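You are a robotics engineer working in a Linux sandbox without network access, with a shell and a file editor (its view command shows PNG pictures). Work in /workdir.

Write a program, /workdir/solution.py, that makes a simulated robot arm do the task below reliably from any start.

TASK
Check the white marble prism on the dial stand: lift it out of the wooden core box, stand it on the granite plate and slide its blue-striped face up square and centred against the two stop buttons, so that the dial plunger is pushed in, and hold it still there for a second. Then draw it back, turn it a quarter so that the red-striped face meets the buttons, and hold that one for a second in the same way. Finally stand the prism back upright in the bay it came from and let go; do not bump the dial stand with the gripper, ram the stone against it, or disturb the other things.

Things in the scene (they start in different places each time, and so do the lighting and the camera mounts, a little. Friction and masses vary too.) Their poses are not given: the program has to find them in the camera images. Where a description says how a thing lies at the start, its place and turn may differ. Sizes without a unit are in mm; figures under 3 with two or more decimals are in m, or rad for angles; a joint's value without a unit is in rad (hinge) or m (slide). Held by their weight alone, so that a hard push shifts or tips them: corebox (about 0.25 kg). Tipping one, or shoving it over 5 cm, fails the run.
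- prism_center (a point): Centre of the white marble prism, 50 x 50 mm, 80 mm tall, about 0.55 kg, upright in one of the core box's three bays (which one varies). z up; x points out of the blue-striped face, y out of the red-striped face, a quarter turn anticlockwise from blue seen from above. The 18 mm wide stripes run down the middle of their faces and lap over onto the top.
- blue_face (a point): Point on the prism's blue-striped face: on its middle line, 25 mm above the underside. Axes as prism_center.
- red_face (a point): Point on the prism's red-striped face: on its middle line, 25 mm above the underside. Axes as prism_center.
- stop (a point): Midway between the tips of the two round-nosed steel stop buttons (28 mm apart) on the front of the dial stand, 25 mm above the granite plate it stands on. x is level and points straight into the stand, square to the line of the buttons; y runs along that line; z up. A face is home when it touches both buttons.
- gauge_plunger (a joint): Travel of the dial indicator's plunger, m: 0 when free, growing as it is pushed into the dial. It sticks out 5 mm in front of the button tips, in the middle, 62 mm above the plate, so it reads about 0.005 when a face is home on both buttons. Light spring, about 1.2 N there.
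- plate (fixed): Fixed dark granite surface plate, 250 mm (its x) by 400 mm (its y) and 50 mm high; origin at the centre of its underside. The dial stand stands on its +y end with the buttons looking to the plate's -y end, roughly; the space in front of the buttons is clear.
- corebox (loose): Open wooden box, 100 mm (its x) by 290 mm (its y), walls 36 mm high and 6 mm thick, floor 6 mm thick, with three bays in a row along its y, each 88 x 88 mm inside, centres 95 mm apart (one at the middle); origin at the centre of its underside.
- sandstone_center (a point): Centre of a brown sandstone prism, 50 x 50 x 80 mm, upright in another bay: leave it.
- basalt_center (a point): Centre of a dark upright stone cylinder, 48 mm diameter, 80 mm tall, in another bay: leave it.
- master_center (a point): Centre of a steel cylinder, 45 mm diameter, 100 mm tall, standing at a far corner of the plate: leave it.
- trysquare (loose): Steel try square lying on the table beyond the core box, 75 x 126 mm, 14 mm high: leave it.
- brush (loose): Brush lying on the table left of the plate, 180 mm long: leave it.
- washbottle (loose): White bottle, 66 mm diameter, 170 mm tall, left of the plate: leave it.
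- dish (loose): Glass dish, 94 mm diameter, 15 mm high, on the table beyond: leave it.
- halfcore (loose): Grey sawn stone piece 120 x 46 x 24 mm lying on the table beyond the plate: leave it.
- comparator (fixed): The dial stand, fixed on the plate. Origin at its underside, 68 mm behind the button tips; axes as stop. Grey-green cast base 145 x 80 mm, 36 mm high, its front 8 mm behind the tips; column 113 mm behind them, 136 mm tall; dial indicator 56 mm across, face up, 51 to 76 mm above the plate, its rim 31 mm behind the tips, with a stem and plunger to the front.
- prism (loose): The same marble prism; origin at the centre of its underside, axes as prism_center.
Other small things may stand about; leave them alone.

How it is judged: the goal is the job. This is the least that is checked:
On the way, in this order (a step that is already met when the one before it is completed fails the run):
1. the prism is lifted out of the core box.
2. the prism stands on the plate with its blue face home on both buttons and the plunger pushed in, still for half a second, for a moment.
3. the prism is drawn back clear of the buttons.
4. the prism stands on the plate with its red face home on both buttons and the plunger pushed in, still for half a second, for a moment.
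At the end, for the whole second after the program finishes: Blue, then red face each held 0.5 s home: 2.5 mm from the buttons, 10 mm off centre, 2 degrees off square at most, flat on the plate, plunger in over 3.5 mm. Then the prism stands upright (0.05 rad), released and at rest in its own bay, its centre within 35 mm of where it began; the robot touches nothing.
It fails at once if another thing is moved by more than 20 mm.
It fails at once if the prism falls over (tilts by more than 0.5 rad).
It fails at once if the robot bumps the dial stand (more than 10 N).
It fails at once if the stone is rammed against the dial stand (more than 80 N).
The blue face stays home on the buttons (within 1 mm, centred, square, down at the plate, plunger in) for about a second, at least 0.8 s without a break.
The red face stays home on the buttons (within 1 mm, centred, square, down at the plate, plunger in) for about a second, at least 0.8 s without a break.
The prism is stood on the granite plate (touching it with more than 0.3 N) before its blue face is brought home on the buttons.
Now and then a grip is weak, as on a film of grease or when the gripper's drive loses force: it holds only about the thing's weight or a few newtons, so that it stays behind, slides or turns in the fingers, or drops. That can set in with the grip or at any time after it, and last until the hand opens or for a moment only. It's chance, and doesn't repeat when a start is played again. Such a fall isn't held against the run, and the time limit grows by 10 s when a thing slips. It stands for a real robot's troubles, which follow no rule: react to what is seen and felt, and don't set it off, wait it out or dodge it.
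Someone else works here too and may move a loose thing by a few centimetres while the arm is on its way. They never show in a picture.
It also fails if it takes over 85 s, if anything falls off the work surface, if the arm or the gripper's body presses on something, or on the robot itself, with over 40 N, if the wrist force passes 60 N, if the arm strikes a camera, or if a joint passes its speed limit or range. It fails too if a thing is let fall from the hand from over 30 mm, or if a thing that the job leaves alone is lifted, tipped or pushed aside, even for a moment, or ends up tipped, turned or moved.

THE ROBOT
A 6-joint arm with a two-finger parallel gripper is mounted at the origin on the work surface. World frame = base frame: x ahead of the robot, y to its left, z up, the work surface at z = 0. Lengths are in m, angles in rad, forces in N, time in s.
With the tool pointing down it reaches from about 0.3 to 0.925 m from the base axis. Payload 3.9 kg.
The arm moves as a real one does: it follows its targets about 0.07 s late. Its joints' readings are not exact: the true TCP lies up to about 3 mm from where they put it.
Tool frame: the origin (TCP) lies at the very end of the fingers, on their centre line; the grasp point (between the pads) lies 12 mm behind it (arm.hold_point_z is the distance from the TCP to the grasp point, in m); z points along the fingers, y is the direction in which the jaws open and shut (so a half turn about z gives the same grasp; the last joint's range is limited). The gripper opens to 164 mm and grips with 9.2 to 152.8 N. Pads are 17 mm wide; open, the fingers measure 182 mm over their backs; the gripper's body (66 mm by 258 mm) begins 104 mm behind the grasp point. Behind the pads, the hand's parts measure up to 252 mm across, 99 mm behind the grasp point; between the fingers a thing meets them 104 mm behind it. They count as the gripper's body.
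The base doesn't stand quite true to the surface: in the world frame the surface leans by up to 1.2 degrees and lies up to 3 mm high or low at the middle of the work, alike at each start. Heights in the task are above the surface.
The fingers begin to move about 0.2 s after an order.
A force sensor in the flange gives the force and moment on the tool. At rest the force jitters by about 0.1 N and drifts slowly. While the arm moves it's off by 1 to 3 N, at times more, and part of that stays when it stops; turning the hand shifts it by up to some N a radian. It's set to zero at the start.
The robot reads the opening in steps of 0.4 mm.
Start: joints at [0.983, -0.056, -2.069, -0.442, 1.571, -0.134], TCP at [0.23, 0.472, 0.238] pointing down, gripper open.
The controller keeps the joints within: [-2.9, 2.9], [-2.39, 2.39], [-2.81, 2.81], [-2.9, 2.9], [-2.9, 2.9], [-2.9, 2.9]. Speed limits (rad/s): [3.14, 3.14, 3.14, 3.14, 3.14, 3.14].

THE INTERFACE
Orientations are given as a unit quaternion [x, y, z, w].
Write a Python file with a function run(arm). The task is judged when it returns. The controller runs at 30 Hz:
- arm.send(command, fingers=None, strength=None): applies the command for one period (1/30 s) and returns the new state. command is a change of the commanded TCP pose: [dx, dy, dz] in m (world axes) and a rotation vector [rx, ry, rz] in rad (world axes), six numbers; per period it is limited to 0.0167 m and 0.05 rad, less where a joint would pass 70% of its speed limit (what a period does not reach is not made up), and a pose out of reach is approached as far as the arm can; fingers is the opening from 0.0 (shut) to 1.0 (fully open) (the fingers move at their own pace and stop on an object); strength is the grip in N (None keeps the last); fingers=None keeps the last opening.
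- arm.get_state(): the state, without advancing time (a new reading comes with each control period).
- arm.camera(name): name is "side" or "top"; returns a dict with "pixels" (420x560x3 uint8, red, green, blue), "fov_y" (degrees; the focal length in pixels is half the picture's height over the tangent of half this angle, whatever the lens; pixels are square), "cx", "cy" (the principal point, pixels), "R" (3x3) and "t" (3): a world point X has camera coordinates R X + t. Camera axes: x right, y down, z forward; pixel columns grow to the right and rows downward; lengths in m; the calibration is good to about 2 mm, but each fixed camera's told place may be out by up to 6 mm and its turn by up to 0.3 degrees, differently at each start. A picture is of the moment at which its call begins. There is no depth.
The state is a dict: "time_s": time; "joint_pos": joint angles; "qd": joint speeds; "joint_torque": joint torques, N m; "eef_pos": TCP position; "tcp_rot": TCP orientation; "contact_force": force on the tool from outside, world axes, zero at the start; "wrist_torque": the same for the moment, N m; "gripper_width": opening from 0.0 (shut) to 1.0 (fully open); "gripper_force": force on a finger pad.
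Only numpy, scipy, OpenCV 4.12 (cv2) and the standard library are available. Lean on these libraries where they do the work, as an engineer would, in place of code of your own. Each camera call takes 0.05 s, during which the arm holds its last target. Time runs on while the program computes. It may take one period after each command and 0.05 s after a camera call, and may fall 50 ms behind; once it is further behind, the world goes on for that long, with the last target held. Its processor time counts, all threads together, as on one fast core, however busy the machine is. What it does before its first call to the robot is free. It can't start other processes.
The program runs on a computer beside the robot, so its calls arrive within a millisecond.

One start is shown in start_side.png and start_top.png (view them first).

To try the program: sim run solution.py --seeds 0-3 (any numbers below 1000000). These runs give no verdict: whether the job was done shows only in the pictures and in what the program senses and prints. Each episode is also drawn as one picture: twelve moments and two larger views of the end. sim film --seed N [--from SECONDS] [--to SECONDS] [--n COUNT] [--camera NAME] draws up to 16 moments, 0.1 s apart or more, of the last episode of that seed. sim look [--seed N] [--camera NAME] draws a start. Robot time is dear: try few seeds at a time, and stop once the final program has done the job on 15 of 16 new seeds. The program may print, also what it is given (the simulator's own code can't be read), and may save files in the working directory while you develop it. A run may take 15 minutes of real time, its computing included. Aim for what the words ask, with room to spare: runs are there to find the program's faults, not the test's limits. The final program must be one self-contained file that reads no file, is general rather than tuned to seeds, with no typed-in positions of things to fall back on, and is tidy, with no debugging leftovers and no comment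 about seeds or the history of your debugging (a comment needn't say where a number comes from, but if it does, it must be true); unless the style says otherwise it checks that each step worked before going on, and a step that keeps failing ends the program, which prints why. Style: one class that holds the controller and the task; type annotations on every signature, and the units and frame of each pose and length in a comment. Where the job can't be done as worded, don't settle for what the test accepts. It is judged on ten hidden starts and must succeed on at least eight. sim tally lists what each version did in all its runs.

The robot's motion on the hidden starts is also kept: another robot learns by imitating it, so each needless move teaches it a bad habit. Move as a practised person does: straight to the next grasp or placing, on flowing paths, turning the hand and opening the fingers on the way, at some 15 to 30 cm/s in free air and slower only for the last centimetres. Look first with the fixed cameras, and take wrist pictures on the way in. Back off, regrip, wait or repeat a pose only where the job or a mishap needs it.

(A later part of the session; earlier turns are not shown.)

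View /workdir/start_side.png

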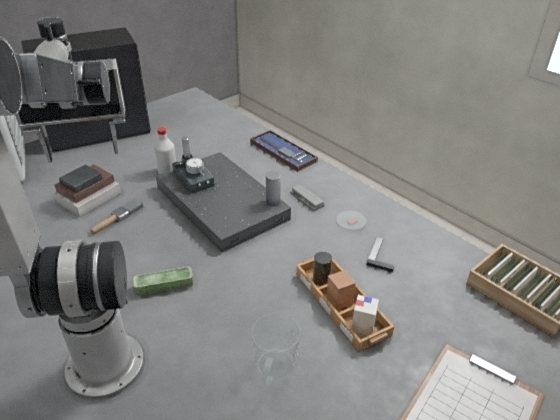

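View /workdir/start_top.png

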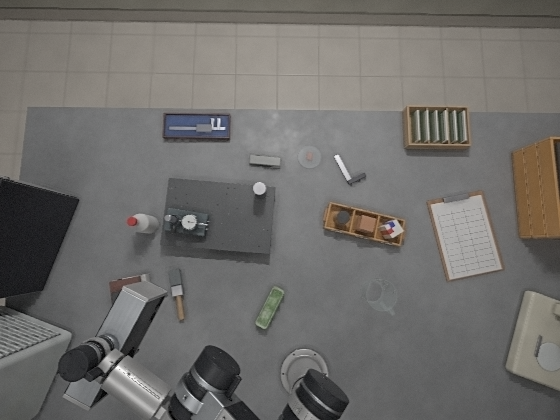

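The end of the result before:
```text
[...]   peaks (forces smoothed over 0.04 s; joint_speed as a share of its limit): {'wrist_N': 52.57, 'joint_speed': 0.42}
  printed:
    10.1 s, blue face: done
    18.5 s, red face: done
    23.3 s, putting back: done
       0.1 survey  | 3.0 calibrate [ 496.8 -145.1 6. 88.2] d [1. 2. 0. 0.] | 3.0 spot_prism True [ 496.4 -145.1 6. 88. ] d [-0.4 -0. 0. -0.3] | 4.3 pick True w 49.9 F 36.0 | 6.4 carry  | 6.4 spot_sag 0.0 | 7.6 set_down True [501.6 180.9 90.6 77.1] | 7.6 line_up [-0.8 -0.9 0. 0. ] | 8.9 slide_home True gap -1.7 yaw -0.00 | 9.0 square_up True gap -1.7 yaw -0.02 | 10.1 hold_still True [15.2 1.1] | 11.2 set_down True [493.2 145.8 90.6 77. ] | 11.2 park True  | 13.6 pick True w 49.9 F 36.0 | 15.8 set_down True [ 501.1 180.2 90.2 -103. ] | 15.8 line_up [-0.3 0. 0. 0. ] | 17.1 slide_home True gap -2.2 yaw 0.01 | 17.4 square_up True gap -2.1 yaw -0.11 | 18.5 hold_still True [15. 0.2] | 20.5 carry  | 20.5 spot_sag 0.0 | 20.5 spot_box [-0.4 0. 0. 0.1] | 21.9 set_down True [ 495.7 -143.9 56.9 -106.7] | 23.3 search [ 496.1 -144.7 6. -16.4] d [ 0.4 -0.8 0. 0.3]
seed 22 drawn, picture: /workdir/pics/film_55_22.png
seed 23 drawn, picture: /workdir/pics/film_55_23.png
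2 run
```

```bash
cd /workdir; echo "{}" > fault.txt; awk 'length>100{print FILENAME":"NR": "length}' solution.py; sed -n '/^# -* controller and task/,$p' solution.py
```

```text
solution.py:319: 101
solution.py:365: 101
solution.py:445: 102
solution.py:522: 101
solution.py:559: 101
solution.py:640: 101
# ---------------------------------------------------------------- controller and task

class PrismCheck:
    """Drives the arm through the job. A step that cannot be done raises RuntimeError."""

    def __init__(self, arm: Any) -> None:
        self.arm = arm
        self.wrenches: deque[Array] = deque(maxlen=12)  # latest [force N, moment N m], bench axes
        self.read(arm.get_state())
        self.weights = np.hanning(14)[1:-1] / np.hanning(14).sum()
        self.goals = deque([self.hand] * len(self.weights), len(self.weights))  # hand poses
        self.target = self.hand  # hand pose last sent
        self.target_turn = LEAN.inv() * Rotation.from_quat(self.state["tcp_rot"])  # tool to bench
        self.opening = MAX_OPENING  # m, as ordered
        self.holding = False
        self.untouched = 0  # periods for which the pads have felt nothing
        self.twist = 0.0  # rad, yaw of the held prism less that of the hand
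        self.sag = 0.0  # m that the held prism has slid down in the fingers
        self.hanging = np.zeros(6)  # the wrench while the prism hangs free
        self.prism = np.zeros(4)  # prism pose, as last seen or felt
        self.stood = np.zeros(4)  # prism pose from which it was last taken
        self.master = np.zeros(4)  # pose of the steel cylinder
        self.bay = 0.0  # m along the box's y to the centre of the prism's bay
        self.seen: dict[str, Array] = {}  # poses of "box" and "stand" as the side camera has them
        self.error: dict[str, Array] = {}  # pose steps from there to their true poses
        self.calibrated = False

    # ------------------------------------------------------------ motion

    def read(self, state: dict[str, Any]) -> None:
        """Take in a robot state."""
        self.state = state
        x_axis = (LEAN.inv() * Rotation.from_quat(state["tcp_rot"])).apply([1, 0, 0])
        wound = state["joint_pos"][0] - state["joint_pos"][5]  # rad: the yaw, with its full turns
        yaw = wound + wrap(np.arctan2(x_axis[1], x_axis[0]) - wound)
        self.hand = np.r_[LEAN.inv().apply(state["eef_pos"] - BENCH_ORIGIN), yaw]  # hand pose
        self.width = state["gripper_width"] * MAX_OPENING  # m
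        self.wrenches.append(
            LEAN.inv().apply([state["contact_force"], state["wrist_torque"]]).ravel())

    def tick(self, goal: Optional[Array] = None) -> None:
        """One period toward goal (hand pose). Averaging the latest goals rounds the path."""
        self.goals.append(self.goals[-1] if goal is None else goal)
        target = self.weights @ np.array(self.goals)
        turn = Rotation.from_euler("xz", [np.pi, target[3]])
        step = [(target - self.target)[:3], (turn * self.target_turn.inv()).as_rotvec()]
        self.target, self.target_turn = target, turn
        self.read(self.arm.send(LEAN.apply(step).ravel(), self.opening / MAX_OPENING, GRIP))
        self.untouched = self.untouched + 1 if self.state["gripper_force"] < 0.3 else 0
        self.holding = self.holding and self.width > 2 * HALF - 0.006 and self.untouched < 4
        if self.holding:
            self.prism = self.hand - (GRIP_Z + self.sag) * UP + self.twist * YAW

    def nudge(self, step: Array) -> None:
        """One period with a small pose step that is not smoothed, for work in contact."""
        self.goals.extend([self.target + step] * len(self.weights))
        self.tick()

    def follow(self, goals: Array) -> bool:
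        """Take one goal (hand pose) a period; False if the prism is lost or the hand runs aground."""
        for goal in goals:
            lost = self.opening == 0 and not self.holding
            if (lost or self.wrenches[-1][2] > JAM) and goal[2] < self.hand[2] - 0.002:
                self.nudge((self.hand[2] + 0.002 - self.target[2]) * UP)
                self.settle(4)
                return False
            if lost:
                return False
            self.tick(goal)
        return True

    def glide(self, goal: Array, speed: float) -> bool:
        """Follow a line to goal (hand pose) at speed (m/s), flowing on into the next move."""
        way = goal - self.goals[-1]
        time = max(np.linalg.norm(way[:3]) / speed, abs(way[3]) / TURN_RATE)  # s
        return self.follow(np.linspace(self.goals[-1], goal, int(np.ceil(time / DT)) + 1)[1:])

    def settle(self, periods: int = 12) -> None:
        """Let the smoothed target catch up with the goal."""
        for _ in range(periods):
            self.tick()

    def wait_for(self, done: Callable[[], bool], limit: float) -> bool:
        """Keep the goal until done, for at most limit (s)."""
        for _ in range(round(limit / DT)):
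            if done():
                return True
            self.tick()
        return False

    def wrist_allows(self, pose: Array) -> bool:
        """Whether the last joint stays in range at the hand pose."""
        swing = np.arctan2(pose[1], pose[0]) - np.arctan2(self.hand[1], self.hand[0])  # rad
        return abs(self.state["joint_pos"][0] + swing - pose[3]) < WRIST_RANGE

    def load(self, periods: int = 1) -> Array:
        """What touches the held prism: [force N, moment N m at the flange], bench axes."""
        return np.mean(list(self.wrenches)[-periods:], 0) - self.hanging

    # ------------------------------------------------------------ looking

    def look(self, camera: str) -> tuple[View, Array]:
        """A picture and the hand pose at its moment."""
        self.read(self.arm.get_state())
        return make_view(self.arm.camera(camera)), self.hand

    def where(self, name: str) -> Array:
        """Bench pose of the "box" or the "stand"."""
        return self.seen[name] + self.error[name]

    def side_error(self, pose: Array) -> Array:
        """Level pose step from where the side camera shows things near pose to the truth."""
        return self.error[min(self.seen, key=lambda name: apart(pose, self.seen[name]))] * FLAT

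    def bay_pose(self, bay: float) -> Array:
        """Bench pose of the middle of the floor of the bay (m along the box's y)."""
        box = self.where("box")
        return over(box + bay * along(box[3] + np.pi / 2), FLOOR_Z)

    def before_stand(self, gap: float, yaw: float) -> Array:
        """Hand pose at yaw (rad) with the prism on the plate, its face gap (m) from the buttons."""
        stand = self.where("stand")
        return over(stand - (HALF + gap) * along(stand[3]), PLATE_Z + GRIP_Z, yaw)

    def survey(self) -> None:
        """Find the prism, its box and bay, the stand and the steel cylinder."""
        top, side = self.look("top")[0], self.look("side")[0]
        prism = find_prism(top, FLOOR_Z)
        prism_side = None if prism is None else refind_prism(side, prism, 0.032, 0)
        if prism_side is None:
            raise RuntimeError("the prism is not to be seen")
        box = find_box(top, prism)
        if box is None:
            raise RuntimeError("no core box is to be seen round the prism")
        parallax = (prism_side - prism) * FLAT  # pose step from the top view to the side view
        stand, score = find_stand(top)
        stand_side, side_score = fit_stand(side, stand + DIAL[0] * along(stand[3]) + parallax, 0.012)
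        if min(score, side_score) < 0.6:
            raise RuntimeError("the dial stand is not to be seen")
        self.master = find_master(top, side, stand, (stand_side - stand) * FLAT)
        self.bay = min(BAYS, key=lambda y: abs((prism - box) @ along(box[3] + np.pi / 2) - y))
        self.prism = prism
        self.seen = {"box": fit(side, box + parallax, BOX_OUTLINE, 0.008, 0.02)[0],
                     "stand": stand_side}
        self.error = {"box": -parallax, "stand": (stand - stand_side) * (FLAT + YAW / 2)}

    def calibrate(self, side: View, hand: Array) -> None:
        """Take the cameras' mounting errors out of all poses; side shows the hand (bench pose)."""
        error = top_error(*self.look("top"), side, hand - self.error["box"])
        self.error = {name: step + error for name, step in self.error.items()}
        self.prism, self.master = self.prism + error, self.master + error
        self.calibrated = True

    def spot_prism(self, side: View) -> bool:
        """Update the standing prism's pose from the side camera; False if it is not about."""
        error = self.side_error(self.prism)
        pose = refind_prism(side, self.prism - error, 0.06, 0.5)
        if pose is None:
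            return False
        if apart(pose + error, self.prism) > 0.005 and self.prism[2] < RIM_Z:
            self.spot_box(side)
        self.prism = pose + error
        return True

    def spot_box(self, side: View) -> None:
        """Update the box's pose, in case it has been moved."""
        shifts = span(0.056, 0.008)
        box = match_box(side, self.seen["box"] + grid(shifts, shifts, [0], span(0.3, 0.06)))
        if box is None:
            raise RuntimeError("the core box is no longer to be seen")
        self.seen["box"] = box

    def spot_held(self) -> Optional[Array]:
        """Pose of the prism standing on the plate between the fingers, as the side camera has it."""
        firm = over(self.prism - self.error["stand"] * FLAT, PLATE_Z)
        axes = [along(self.hand[3]), along(self.hand[3] + np.pi / 2)]
        steps = grid(span(0.03, 0.002), span(0.008, 0.002)) @ axes
        return fit_held(self.look("side")[0], firm + steps, self.twist)

    def spot_sag(self, side: View, hand: Array) -> None:
        """Measure how far the prism has slid down the fingers of the hand (bench pose)."""
        firm = fit_hand(side, hand - self.side_error(hand)) - GRIP_Z * UP + self.twist * YAW
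        sight = firm[:3] + [0, 0, TALL] - side["eye"]  # m, bench
        bearing = np.arctan2(sight[1], sight[0])  # rad
        steps = grid(span(0.012, 0.002), np.arange(-0.044, 0.008, 0.002))
        pose = fit_held(side, firm + steps @ [along(bearing + np.pi / 2), UP], self.twist)
        if pose is None:
            self.sag = TALL - GRIP_Z  # not seen: allow for the most it can be
            return
        beyond = (pose - firm) @ along(bearing)  # m; farther off looks the same as higher up
        sag = firm[2] - pose[2] + beyond * sight[2] / np.hypot(*sight[:2])
        self.sag = sag if sag > 0.003 else 0.0

    def resting_heights(self, pose: Array) -> tuple[float, ...]:
        """Heights (m, bench) at which a prism can stand near the bench pose."""
        boxed = min(apart(pose, self.bay_pose(y)) for y in BAYS) < 0.05
        return (FLOOR_Z,) if boxed else (PLATE_Z, 0.0)

    def search(self) -> None:
        """Find the prism where it left the hand or last stood, or else with the arm swung aside."""
        self.opening = NARROW
        heights = self.resting_heights(self.prism)
        self.glide(over(self.goals[-1], max(self.goals[-1][2], heights[0] + LOOK_Z)), NEAR)
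        self.settle()
        side, error = self.look("side")[0], self.side_error(self.prism)
        for guess in [*(over(self.prism, z) for z in heights), self.stood]:
            pose = refind_prism(side, guess - error, 0.06, np.pi)
            if pose is not None and apart(pose + error, guess) < 0.024:
                self.prism = pose + error
                return
        self.glide(over(self.goals[-1], 0.22), FAST)
        swing = 0.6 * YAW  # about the base
        self.glide(np.r_[place(swing, self.goals[-1][:3])[0, 0], self.goals[-1][3]] + swing, FAST)
        self.settle()
        top, side = self.look("top")[0], self.look("side")[0]
        self.spot_box(side)
        for z in (PLATE_Z, FLOOR_Z, 0.0):
            pose = find_prism(top, z)
            if pose is not None and z in self.resting_heights(pose):
                error = self.side_error(pose)
                pose = refind_prism(side, pose - error, 0.016, 0)
                if pose is not None:
                    self.prism = pose + error
                    return
        raise RuntimeError("the prism was lost and is nowhere to be seen standing upright")

    # ------------------------------------------------------------ handling

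    def grasp_yaw(self, face: float) -> float:
        """Hand yaw (rad) that leaves the face (rad from blue) free and needs the least turning."""
        normal, stand = self.prism[3] + face, self.where("stand")
        options = []
        for halves, fulls in grid(range(-2, 3), range(-1, 2)):
            yaw = wrap(normal) + halves * np.pi
            turn = wrap(stand[3] - normal) + fulls * 2 * np.pi
            if (self.wrist_allows(over(self.prism, 0, yaw))
                    and self.wrist_allows(self.before_stand(SET_GAP, yaw + turn))):
                options.append((abs(yaw - self.hand[3]) + 2 * abs(turn), yaw))
        return min(options)[1]

    def crowds_stand(self, face: float) -> bool:
        """Whether a grip that leaves the face (rad from blue) free puts a finger at the stand."""
        stand = self.where("stand")
        return (apart(self.prism, stand) < HALF + 0.035
                and abs(wrap(self.prism[3] + face - stand[3], np.pi)) > np.pi / 4)

    def reach(self, face: float) -> bool:
        """Bring the open fingers down round the prism, looking again on the way in."""
        start = self.goals[-1]
        hover = over(self.prism, self.prism[2] + LOOK_Z, self.grasp_yaw(face))
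        far = apart(start, hover) > 0.08  # then it crosses above the stand and the steel cylinder
        self.glide(over(start, max(start[2], 0.21 if far else hover[2])), FAST)
        self.opening = NARROW
        if far:
            self.glide(over(hover + (start - hover) * FLAT * 0.03 / apart(start, hover), 0.18), FAST)
        self.glide(hover, 0.2)
        self.glide(hover - 0.01 * UP, 0.04)
        side, hand = self.look("side")
        if not self.calibrated:
            self.calibrate(side, hand)
        if not self.spot_prism(side):
            self.search()
            return False
        if self.crowds_stand(face):
            return False
        self.wait_for(lambda: self.width > NARROW - 0.002, 1.0)
        yaw = hover[3] + wrap(self.prism[3] + face - hover[3], np.pi)
        self.glide(over(self.prism, self.prism[2] + TALL + 0.016, yaw), NEAR)
        grasp = over(self.prism, self.prism[2] + GRIP_Z, yaw)
        return self.glide(grasp, NEAR) and self.follow(np.tile(grasp, (6, 1)))

    def regrip(self, face: float) -> bool:
        """Ready fingers that are round the prism on the plate for a new grip, if there is room."""
        if (self.hand[2] > PLATE_Z + TALL - 0.005
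                or apart(self.hand, self.before_stand(SET_GAP, 0)) > 0.06):
            return False
        seen = self.spot_held()
        if seen is None:
            return False
        forward = along(self.hand[3])
        self.prism = self.prism + (seen + self.error["stand"] - self.prism) @ forward * forward
        yaw = self.grasp_yaw(face)
        if abs(yaw - self.hand[3]) > 0.1:
            if apart(self.prism, self.before_stand(TURN_GAP, 0)) > 0.009:
                return False
            self.release(WIDE)
        self.glide(over(self.prism, PLATE_Z + GRIP_Z, yaw), NEAR)
        return True

    def pick(self, face: float) -> bool:
        """Grip the prism so that the face (rad from blue) stays free."""
        if not self.regrip(face):
            if self.crowds_stand(face):  # first draw it back by the other two faces
                if not (self.pick(face + np.pi / 2) and self.park()):
                    return False
                self.let_go()
                return self.pick(face)
            if not self.reach(face):
                return False
        self.opening = 0.0
        self.settle(8)
        self.wait_for(lambda: self.width < 2 * HALF + 0.002, 1.0)
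        self.wait_for(lambda: self.state["gripper_force"] > 0.8 * GRIP, 0.3)
        self.settle(2)
        self.holding = abs(self.width - 2 * HALF) < 0.003 and self.state["gripper_force"] > GRIP / 2
        self.twist = round((self.prism[3] - self.hand[3]) / (np.pi / 2)) * np.pi / 2
        self.sag, self.stood = 0.0, self.prism
        if not self.holding:
            self.release(NARROW)
        return self.holding

    def release(self, opening: float) -> None:
        """Open the fingers to opening (m)."""
        self.holding, self.opening = False, opening
        if not self.wait_for(lambda: self.width > HALF + opening / 2, 1.5):
            raise RuntimeError("the fingers do not open")

    def carry(self, goal: Array) -> None:
        """Lift the prism and take it to above goal (hand pose), round the steel cylinder."""
        start = self.goals[-1]
        route = [start, goal]
        closest = nearest(start, goal, self.master)
        berth = 0.11  # m, centre to centre
        if apart(closest, self.master) < berth < min(apart(end, self.master) for end in route):
            away = along(np.arctan2(*(goal - start)[1::-1]) + np.pi / 2)
            away *= -np.sign(away @ self.master)  # on the robot's side
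            route.insert(1, over(self.master + berth * away, 0, closest[3]))
        stones = [self.bay_pose(y) for y in BAYS if y != self.bay]
        crosses = any(apart(nearest(a, b, stone), stone) < 0.08
                      for a, b in zip(route, route[1:]) for stone in stones)
        height = (FLOOR_Z + TALL if crosses else PLATE_Z + 0.012) + HEADROOM + GRIP_Z  # m, bench
        self.glide(over(start, height), 0.18)
        for pose in route[1:]:
            self.glide(over(pose, height), FAST)
        self.glide(over(goal, height - 0.012), 0.04)

    def set_down(self, goal: Array, slack: float) -> bool:
        """Lower the prism until it is borne, which is due within slack (m) of goal (hand pose)."""
        slack += 0.003 * (self.sag > 0.003)
        if self.glide(goal + (self.sag + slack) * UP, NEAR):
            self.glide(self.goals[-1] - len(self.weights) * TOUCH * DT * UP, TOUCH)
        self.hanging = self.wrenches[-1]
        while self.holding and self.load()[2] < 0.7 * SUPPORT and self.target[2] > goal[2] - 0.008:
            self.nudge(-TOUCH * DT * UP)
            if self.load()[2] < 1.5:
                self.hanging = np.median(list(self.wrenches)[-6:-1], 0)
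        self.sag = self.hand[2] - goal[2]
        self.prism = over(self.prism, goal[2] - GRIP_Z)
        return self.holding and self.load()[2] >= 0.7 * SUPPORT

    def bear(self) -> Array:
        """Pose step that keeps the plate bearing the prism."""
        return np.clip(7e-6 * (self.load()[2] - SUPPORT), -1e-4, 2e-4) * UP

    # ------------------------------------------------------------ the task

    def stand_on_plate(self, face: float) -> bool:
        """Stand the held prism before the buttons with the face (rad from blue) toward them."""
        yaw = self.hand[3] + wrap(self.where("stand")[3] - self.prism[3] - face)
        if not self.wrist_allows(self.before_stand(SET_GAP, yaw)):
            yaw = wrap(yaw)
        goal = self.before_stand(SET_GAP, yaw)
        if apart(self.hand, goal) < TURN_GAP:
            self.glide(self.goals[-1] + 0.004 * UP, 0.03)
            self.glide(goal + 0.004 * UP, NEAR)
            return self.set_down(goal, 0.003)
        self.carry(goal)
        if self.holding:
            self.spot_sag(*self.look("side"))
        return self.holding and self.set_down(goal, 0.005)

    def line_up(self) -> Optional[Array]:
        """Refine the stand's pose by a picture of the held prism standing before it.

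        Gives the level pose step from the prism as pictured to the hand, or None if unseen there.
        """
        seen = self.spot_held()
        if seen is None or apart(self.hand - seen, self.error["stand"]) > 0.012:
            return None
        offset = (self.hand - seen) * FLAT
        self.error["stand"] += (offset - self.error["stand"]) * FLAT / 2
        return offset

    def slide_home(self) -> bool:
        """Slide the prism over the plate until it meets a button."""
        ahead = along(self.where("stand")[3])
        home = self.before_stand(0, self.target[3])
        speed = 0.0  # m/s
        while self.holding:
            rest = (home - self.target) * FLAT
            gap = rest @ ahead  # m
            if -self.load()[:2] @ ahead[:2] > 0.5 * PRESS + 0.5 * max(self.load()[2], SUPPORT):
                return gap < 0.006
            if gap < -0.010:
                break
            speed = min(speed + 0.004, SLIDE, max(TOUCH, 6 * gap))
            aside = (rest - gap * ahead) / max(gap - 0.007, 0.002)
            self.nudge(speed * DT * (ahead + aside) + self.bear())
        return False

    def press(self) -> tuple[Array, float, float]:
        """Pose step that keeps up the pressure, the push on the buttons (N), and where it acts.

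        The last is in m from the middle of the face, along the stand's y.
        """
        yaw = self.where("stand")[3]
        load = self.load(2)
        push = -load[:2] @ along(yaw)[:2]
        moment = load[5] - HALF * load[:2] @ along(yaw + np.pi / 2)[:2]  # N m about the face
        step = np.clip(1.2e-5 * (PRESS - push), -1e-4, 1e-4) * along(yaw) + self.bear()
        return step, push, moment / max(push, PRESS / 2)

    def square_up(self) -> bool:
        """Roll the face about the button that it touches until both share the push."""
        start, shared = self.target, 0
        for _ in range(round(4 / DT)):
            step, push, centre = self.press()
            shared = shared + 1 if push > 0.7 * PRESS and abs(centre) < 0.004 else 0
            if shared >= 4:
                return True
            if not self.holding or apart(self.target, start) > 0.006:
                break
            turn = np.clip(0.1 * centre, -0.0012, 0.0012)  # rad
            self.nudge(step + turn * (YAW + centre * along(self.where("stand")[3])))
        return False

    def hold_still(self, offset: Optional[Array]) -> bool:
        """Hold the face home. It must keep pressing, and keep the offset given by line_up."""
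        start = self.state["time_s"]
        seen = None if offset is None else self.spot_held()
        if seen is not None and apart(seen + offset, self.hand) > 0.005:
            return False
        return not self.wait_for(lambda: self.press()[1] < 0.4 * PRESS,
                                 HOLD - (self.arm.get_state()["time_s"] - start))

    def draw_back(self, gap: float) -> None:
        """Take the prism back to gap (m) from the buttons, just clear of the plate."""
        self.stood = self.prism
        self.glide(self.before_stand(gap, self.target[3]) + (self.sag + 0.004) * UP, NEAR)

    def park(self) -> bool:
        """Draw the prism back and stand it where there is room to change the grip."""
        self.draw_back(TURN_GAP)
        return self.set_down(self.before_stand(TURN_GAP, self.target[3]), 0.003)

    def gauge(self, face: float) -> Optional[str]:
        """Take the prism and hold the face (rad from blue) home on the buttons."""
        if not self.pick(face):
            return "the prism could not be gripped"
        if not self.stand_on_plate(face):
            return "the prism did not come to stand on the plate"
        if self.sag > 0.008:
            return "the prism slid down in the fingers"
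        offset = self.line_up()
        if not self.slide_home():
            return "the buttons were not felt where they are"
        if not self.square_up():
            return "the face did not come to bear on both buttons"
        if not self.hold_still(offset):
            return "the face did not stay home"
        self.error["stand"][3] += wrap(self.target[3] - self.where("stand")[3], np.pi)
        return None

    def in_bay(self) -> bool:
        """Whether the prism stands free near the middle of its own bay."""
        return not self.holding and apart(self.prism, self.bay_pose(self.bay)) < 0.016

    def put_back(self) -> Optional[str]:
        """Stand the prism in the middle of its bay and let go."""
        if self.in_bay():
            return None
        if not self.holding and not self.pick(np.pi / 2):
            return "the prism could not be gripped"
        if apart(self.hand, self.before_stand(0, 0)) < SET_GAP:
            self.draw_back(SET_GAP + 0.01)
        bay = self.bay_pose(self.bay)
        yaw = self.hand[3] + wrap(bay[3] + np.pi / 2 - self.hand[3], np.pi)  # jaws across the box
        if not self.wrist_allows(over(bay, 0, yaw)):
            yaw -= np.sign(yaw) * np.pi
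        for _ in range(TRIES):
            self.carry(over(bay, FLOOR_Z + GRIP_Z, yaw))
            if not self.holding:
                return "the prism slipped from the fingers"
            side, hand = self.look("side")
            self.spot_sag(side, hand)
            self.spot_box(side)
            bay, sag = self.bay_pose(self.bay), self.sag
            goal = over(bay, FLOOR_Z + GRIP_Z, yaw + wrap(bay[3] + np.pi / 2 - yaw, np.pi))
            self.glide(over(goal, self.goals[-1][2] - 0.003), 0.1)
            if not self.set_down(goal, 0.005):
                return "the prism did not come to stand in its bay"
            if self.sag < sag + 0.02:  # else it met something above the floor, and is lifted again
                self.let_go()
                return None if self.in_bay() else "the prism is not in its bay"
        raise RuntimeError("something keeps the prism from going down into its bay")

    def let_go(self) -> None:
        """End the present grip. Unless the prism stands on the plate, rise and look for it."""
        if self.opening > 0:
            return
        on_plate = self.holding and self.prism[2] > RIM_Z
        if on_plate:
            self.prism = over(self.prism, PLATE_Z)
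        parked = on_plate and apart(self.hand, self.before_stand(TURN_GAP, 0)) < 0.006
        self.release(WIDE if parked else NARROW)
        if not on_plate:
            self.search()

    def insist(self, name: str, step: Callable[[], Optional[str]]) -> None:
        """Do the step, which gives None or what went wrong, and do it anew after a mishap."""
        for _ in range(TRIES):
            trouble = step()
            print(f"{self.state['time_s']:.1f} s, {name}: {trouble or 'done'}")
            if trouble is None:
                return
            self.let_go()
        raise RuntimeError(f"{name} failed {TRIES} times")

    def work(self) -> None:
        """The whole job."""
        self.survey()
        self.insist("blue face", lambda: self.gauge(0.0))
        if not self.park():
            print("the prism slipped as it was drawn back")
        self.let_go()
        self.insist("red face", lambda: self.gauge(np.pi / 2))
        self.insist("putting back", self.put_back)


def run(arm: Any) -> None:
    cv2.setNumThreads(1)
    try:
        PrismCheck(arm).work()
    except RuntimeError as reason:
        print(f"Stopped: {reason}")
```

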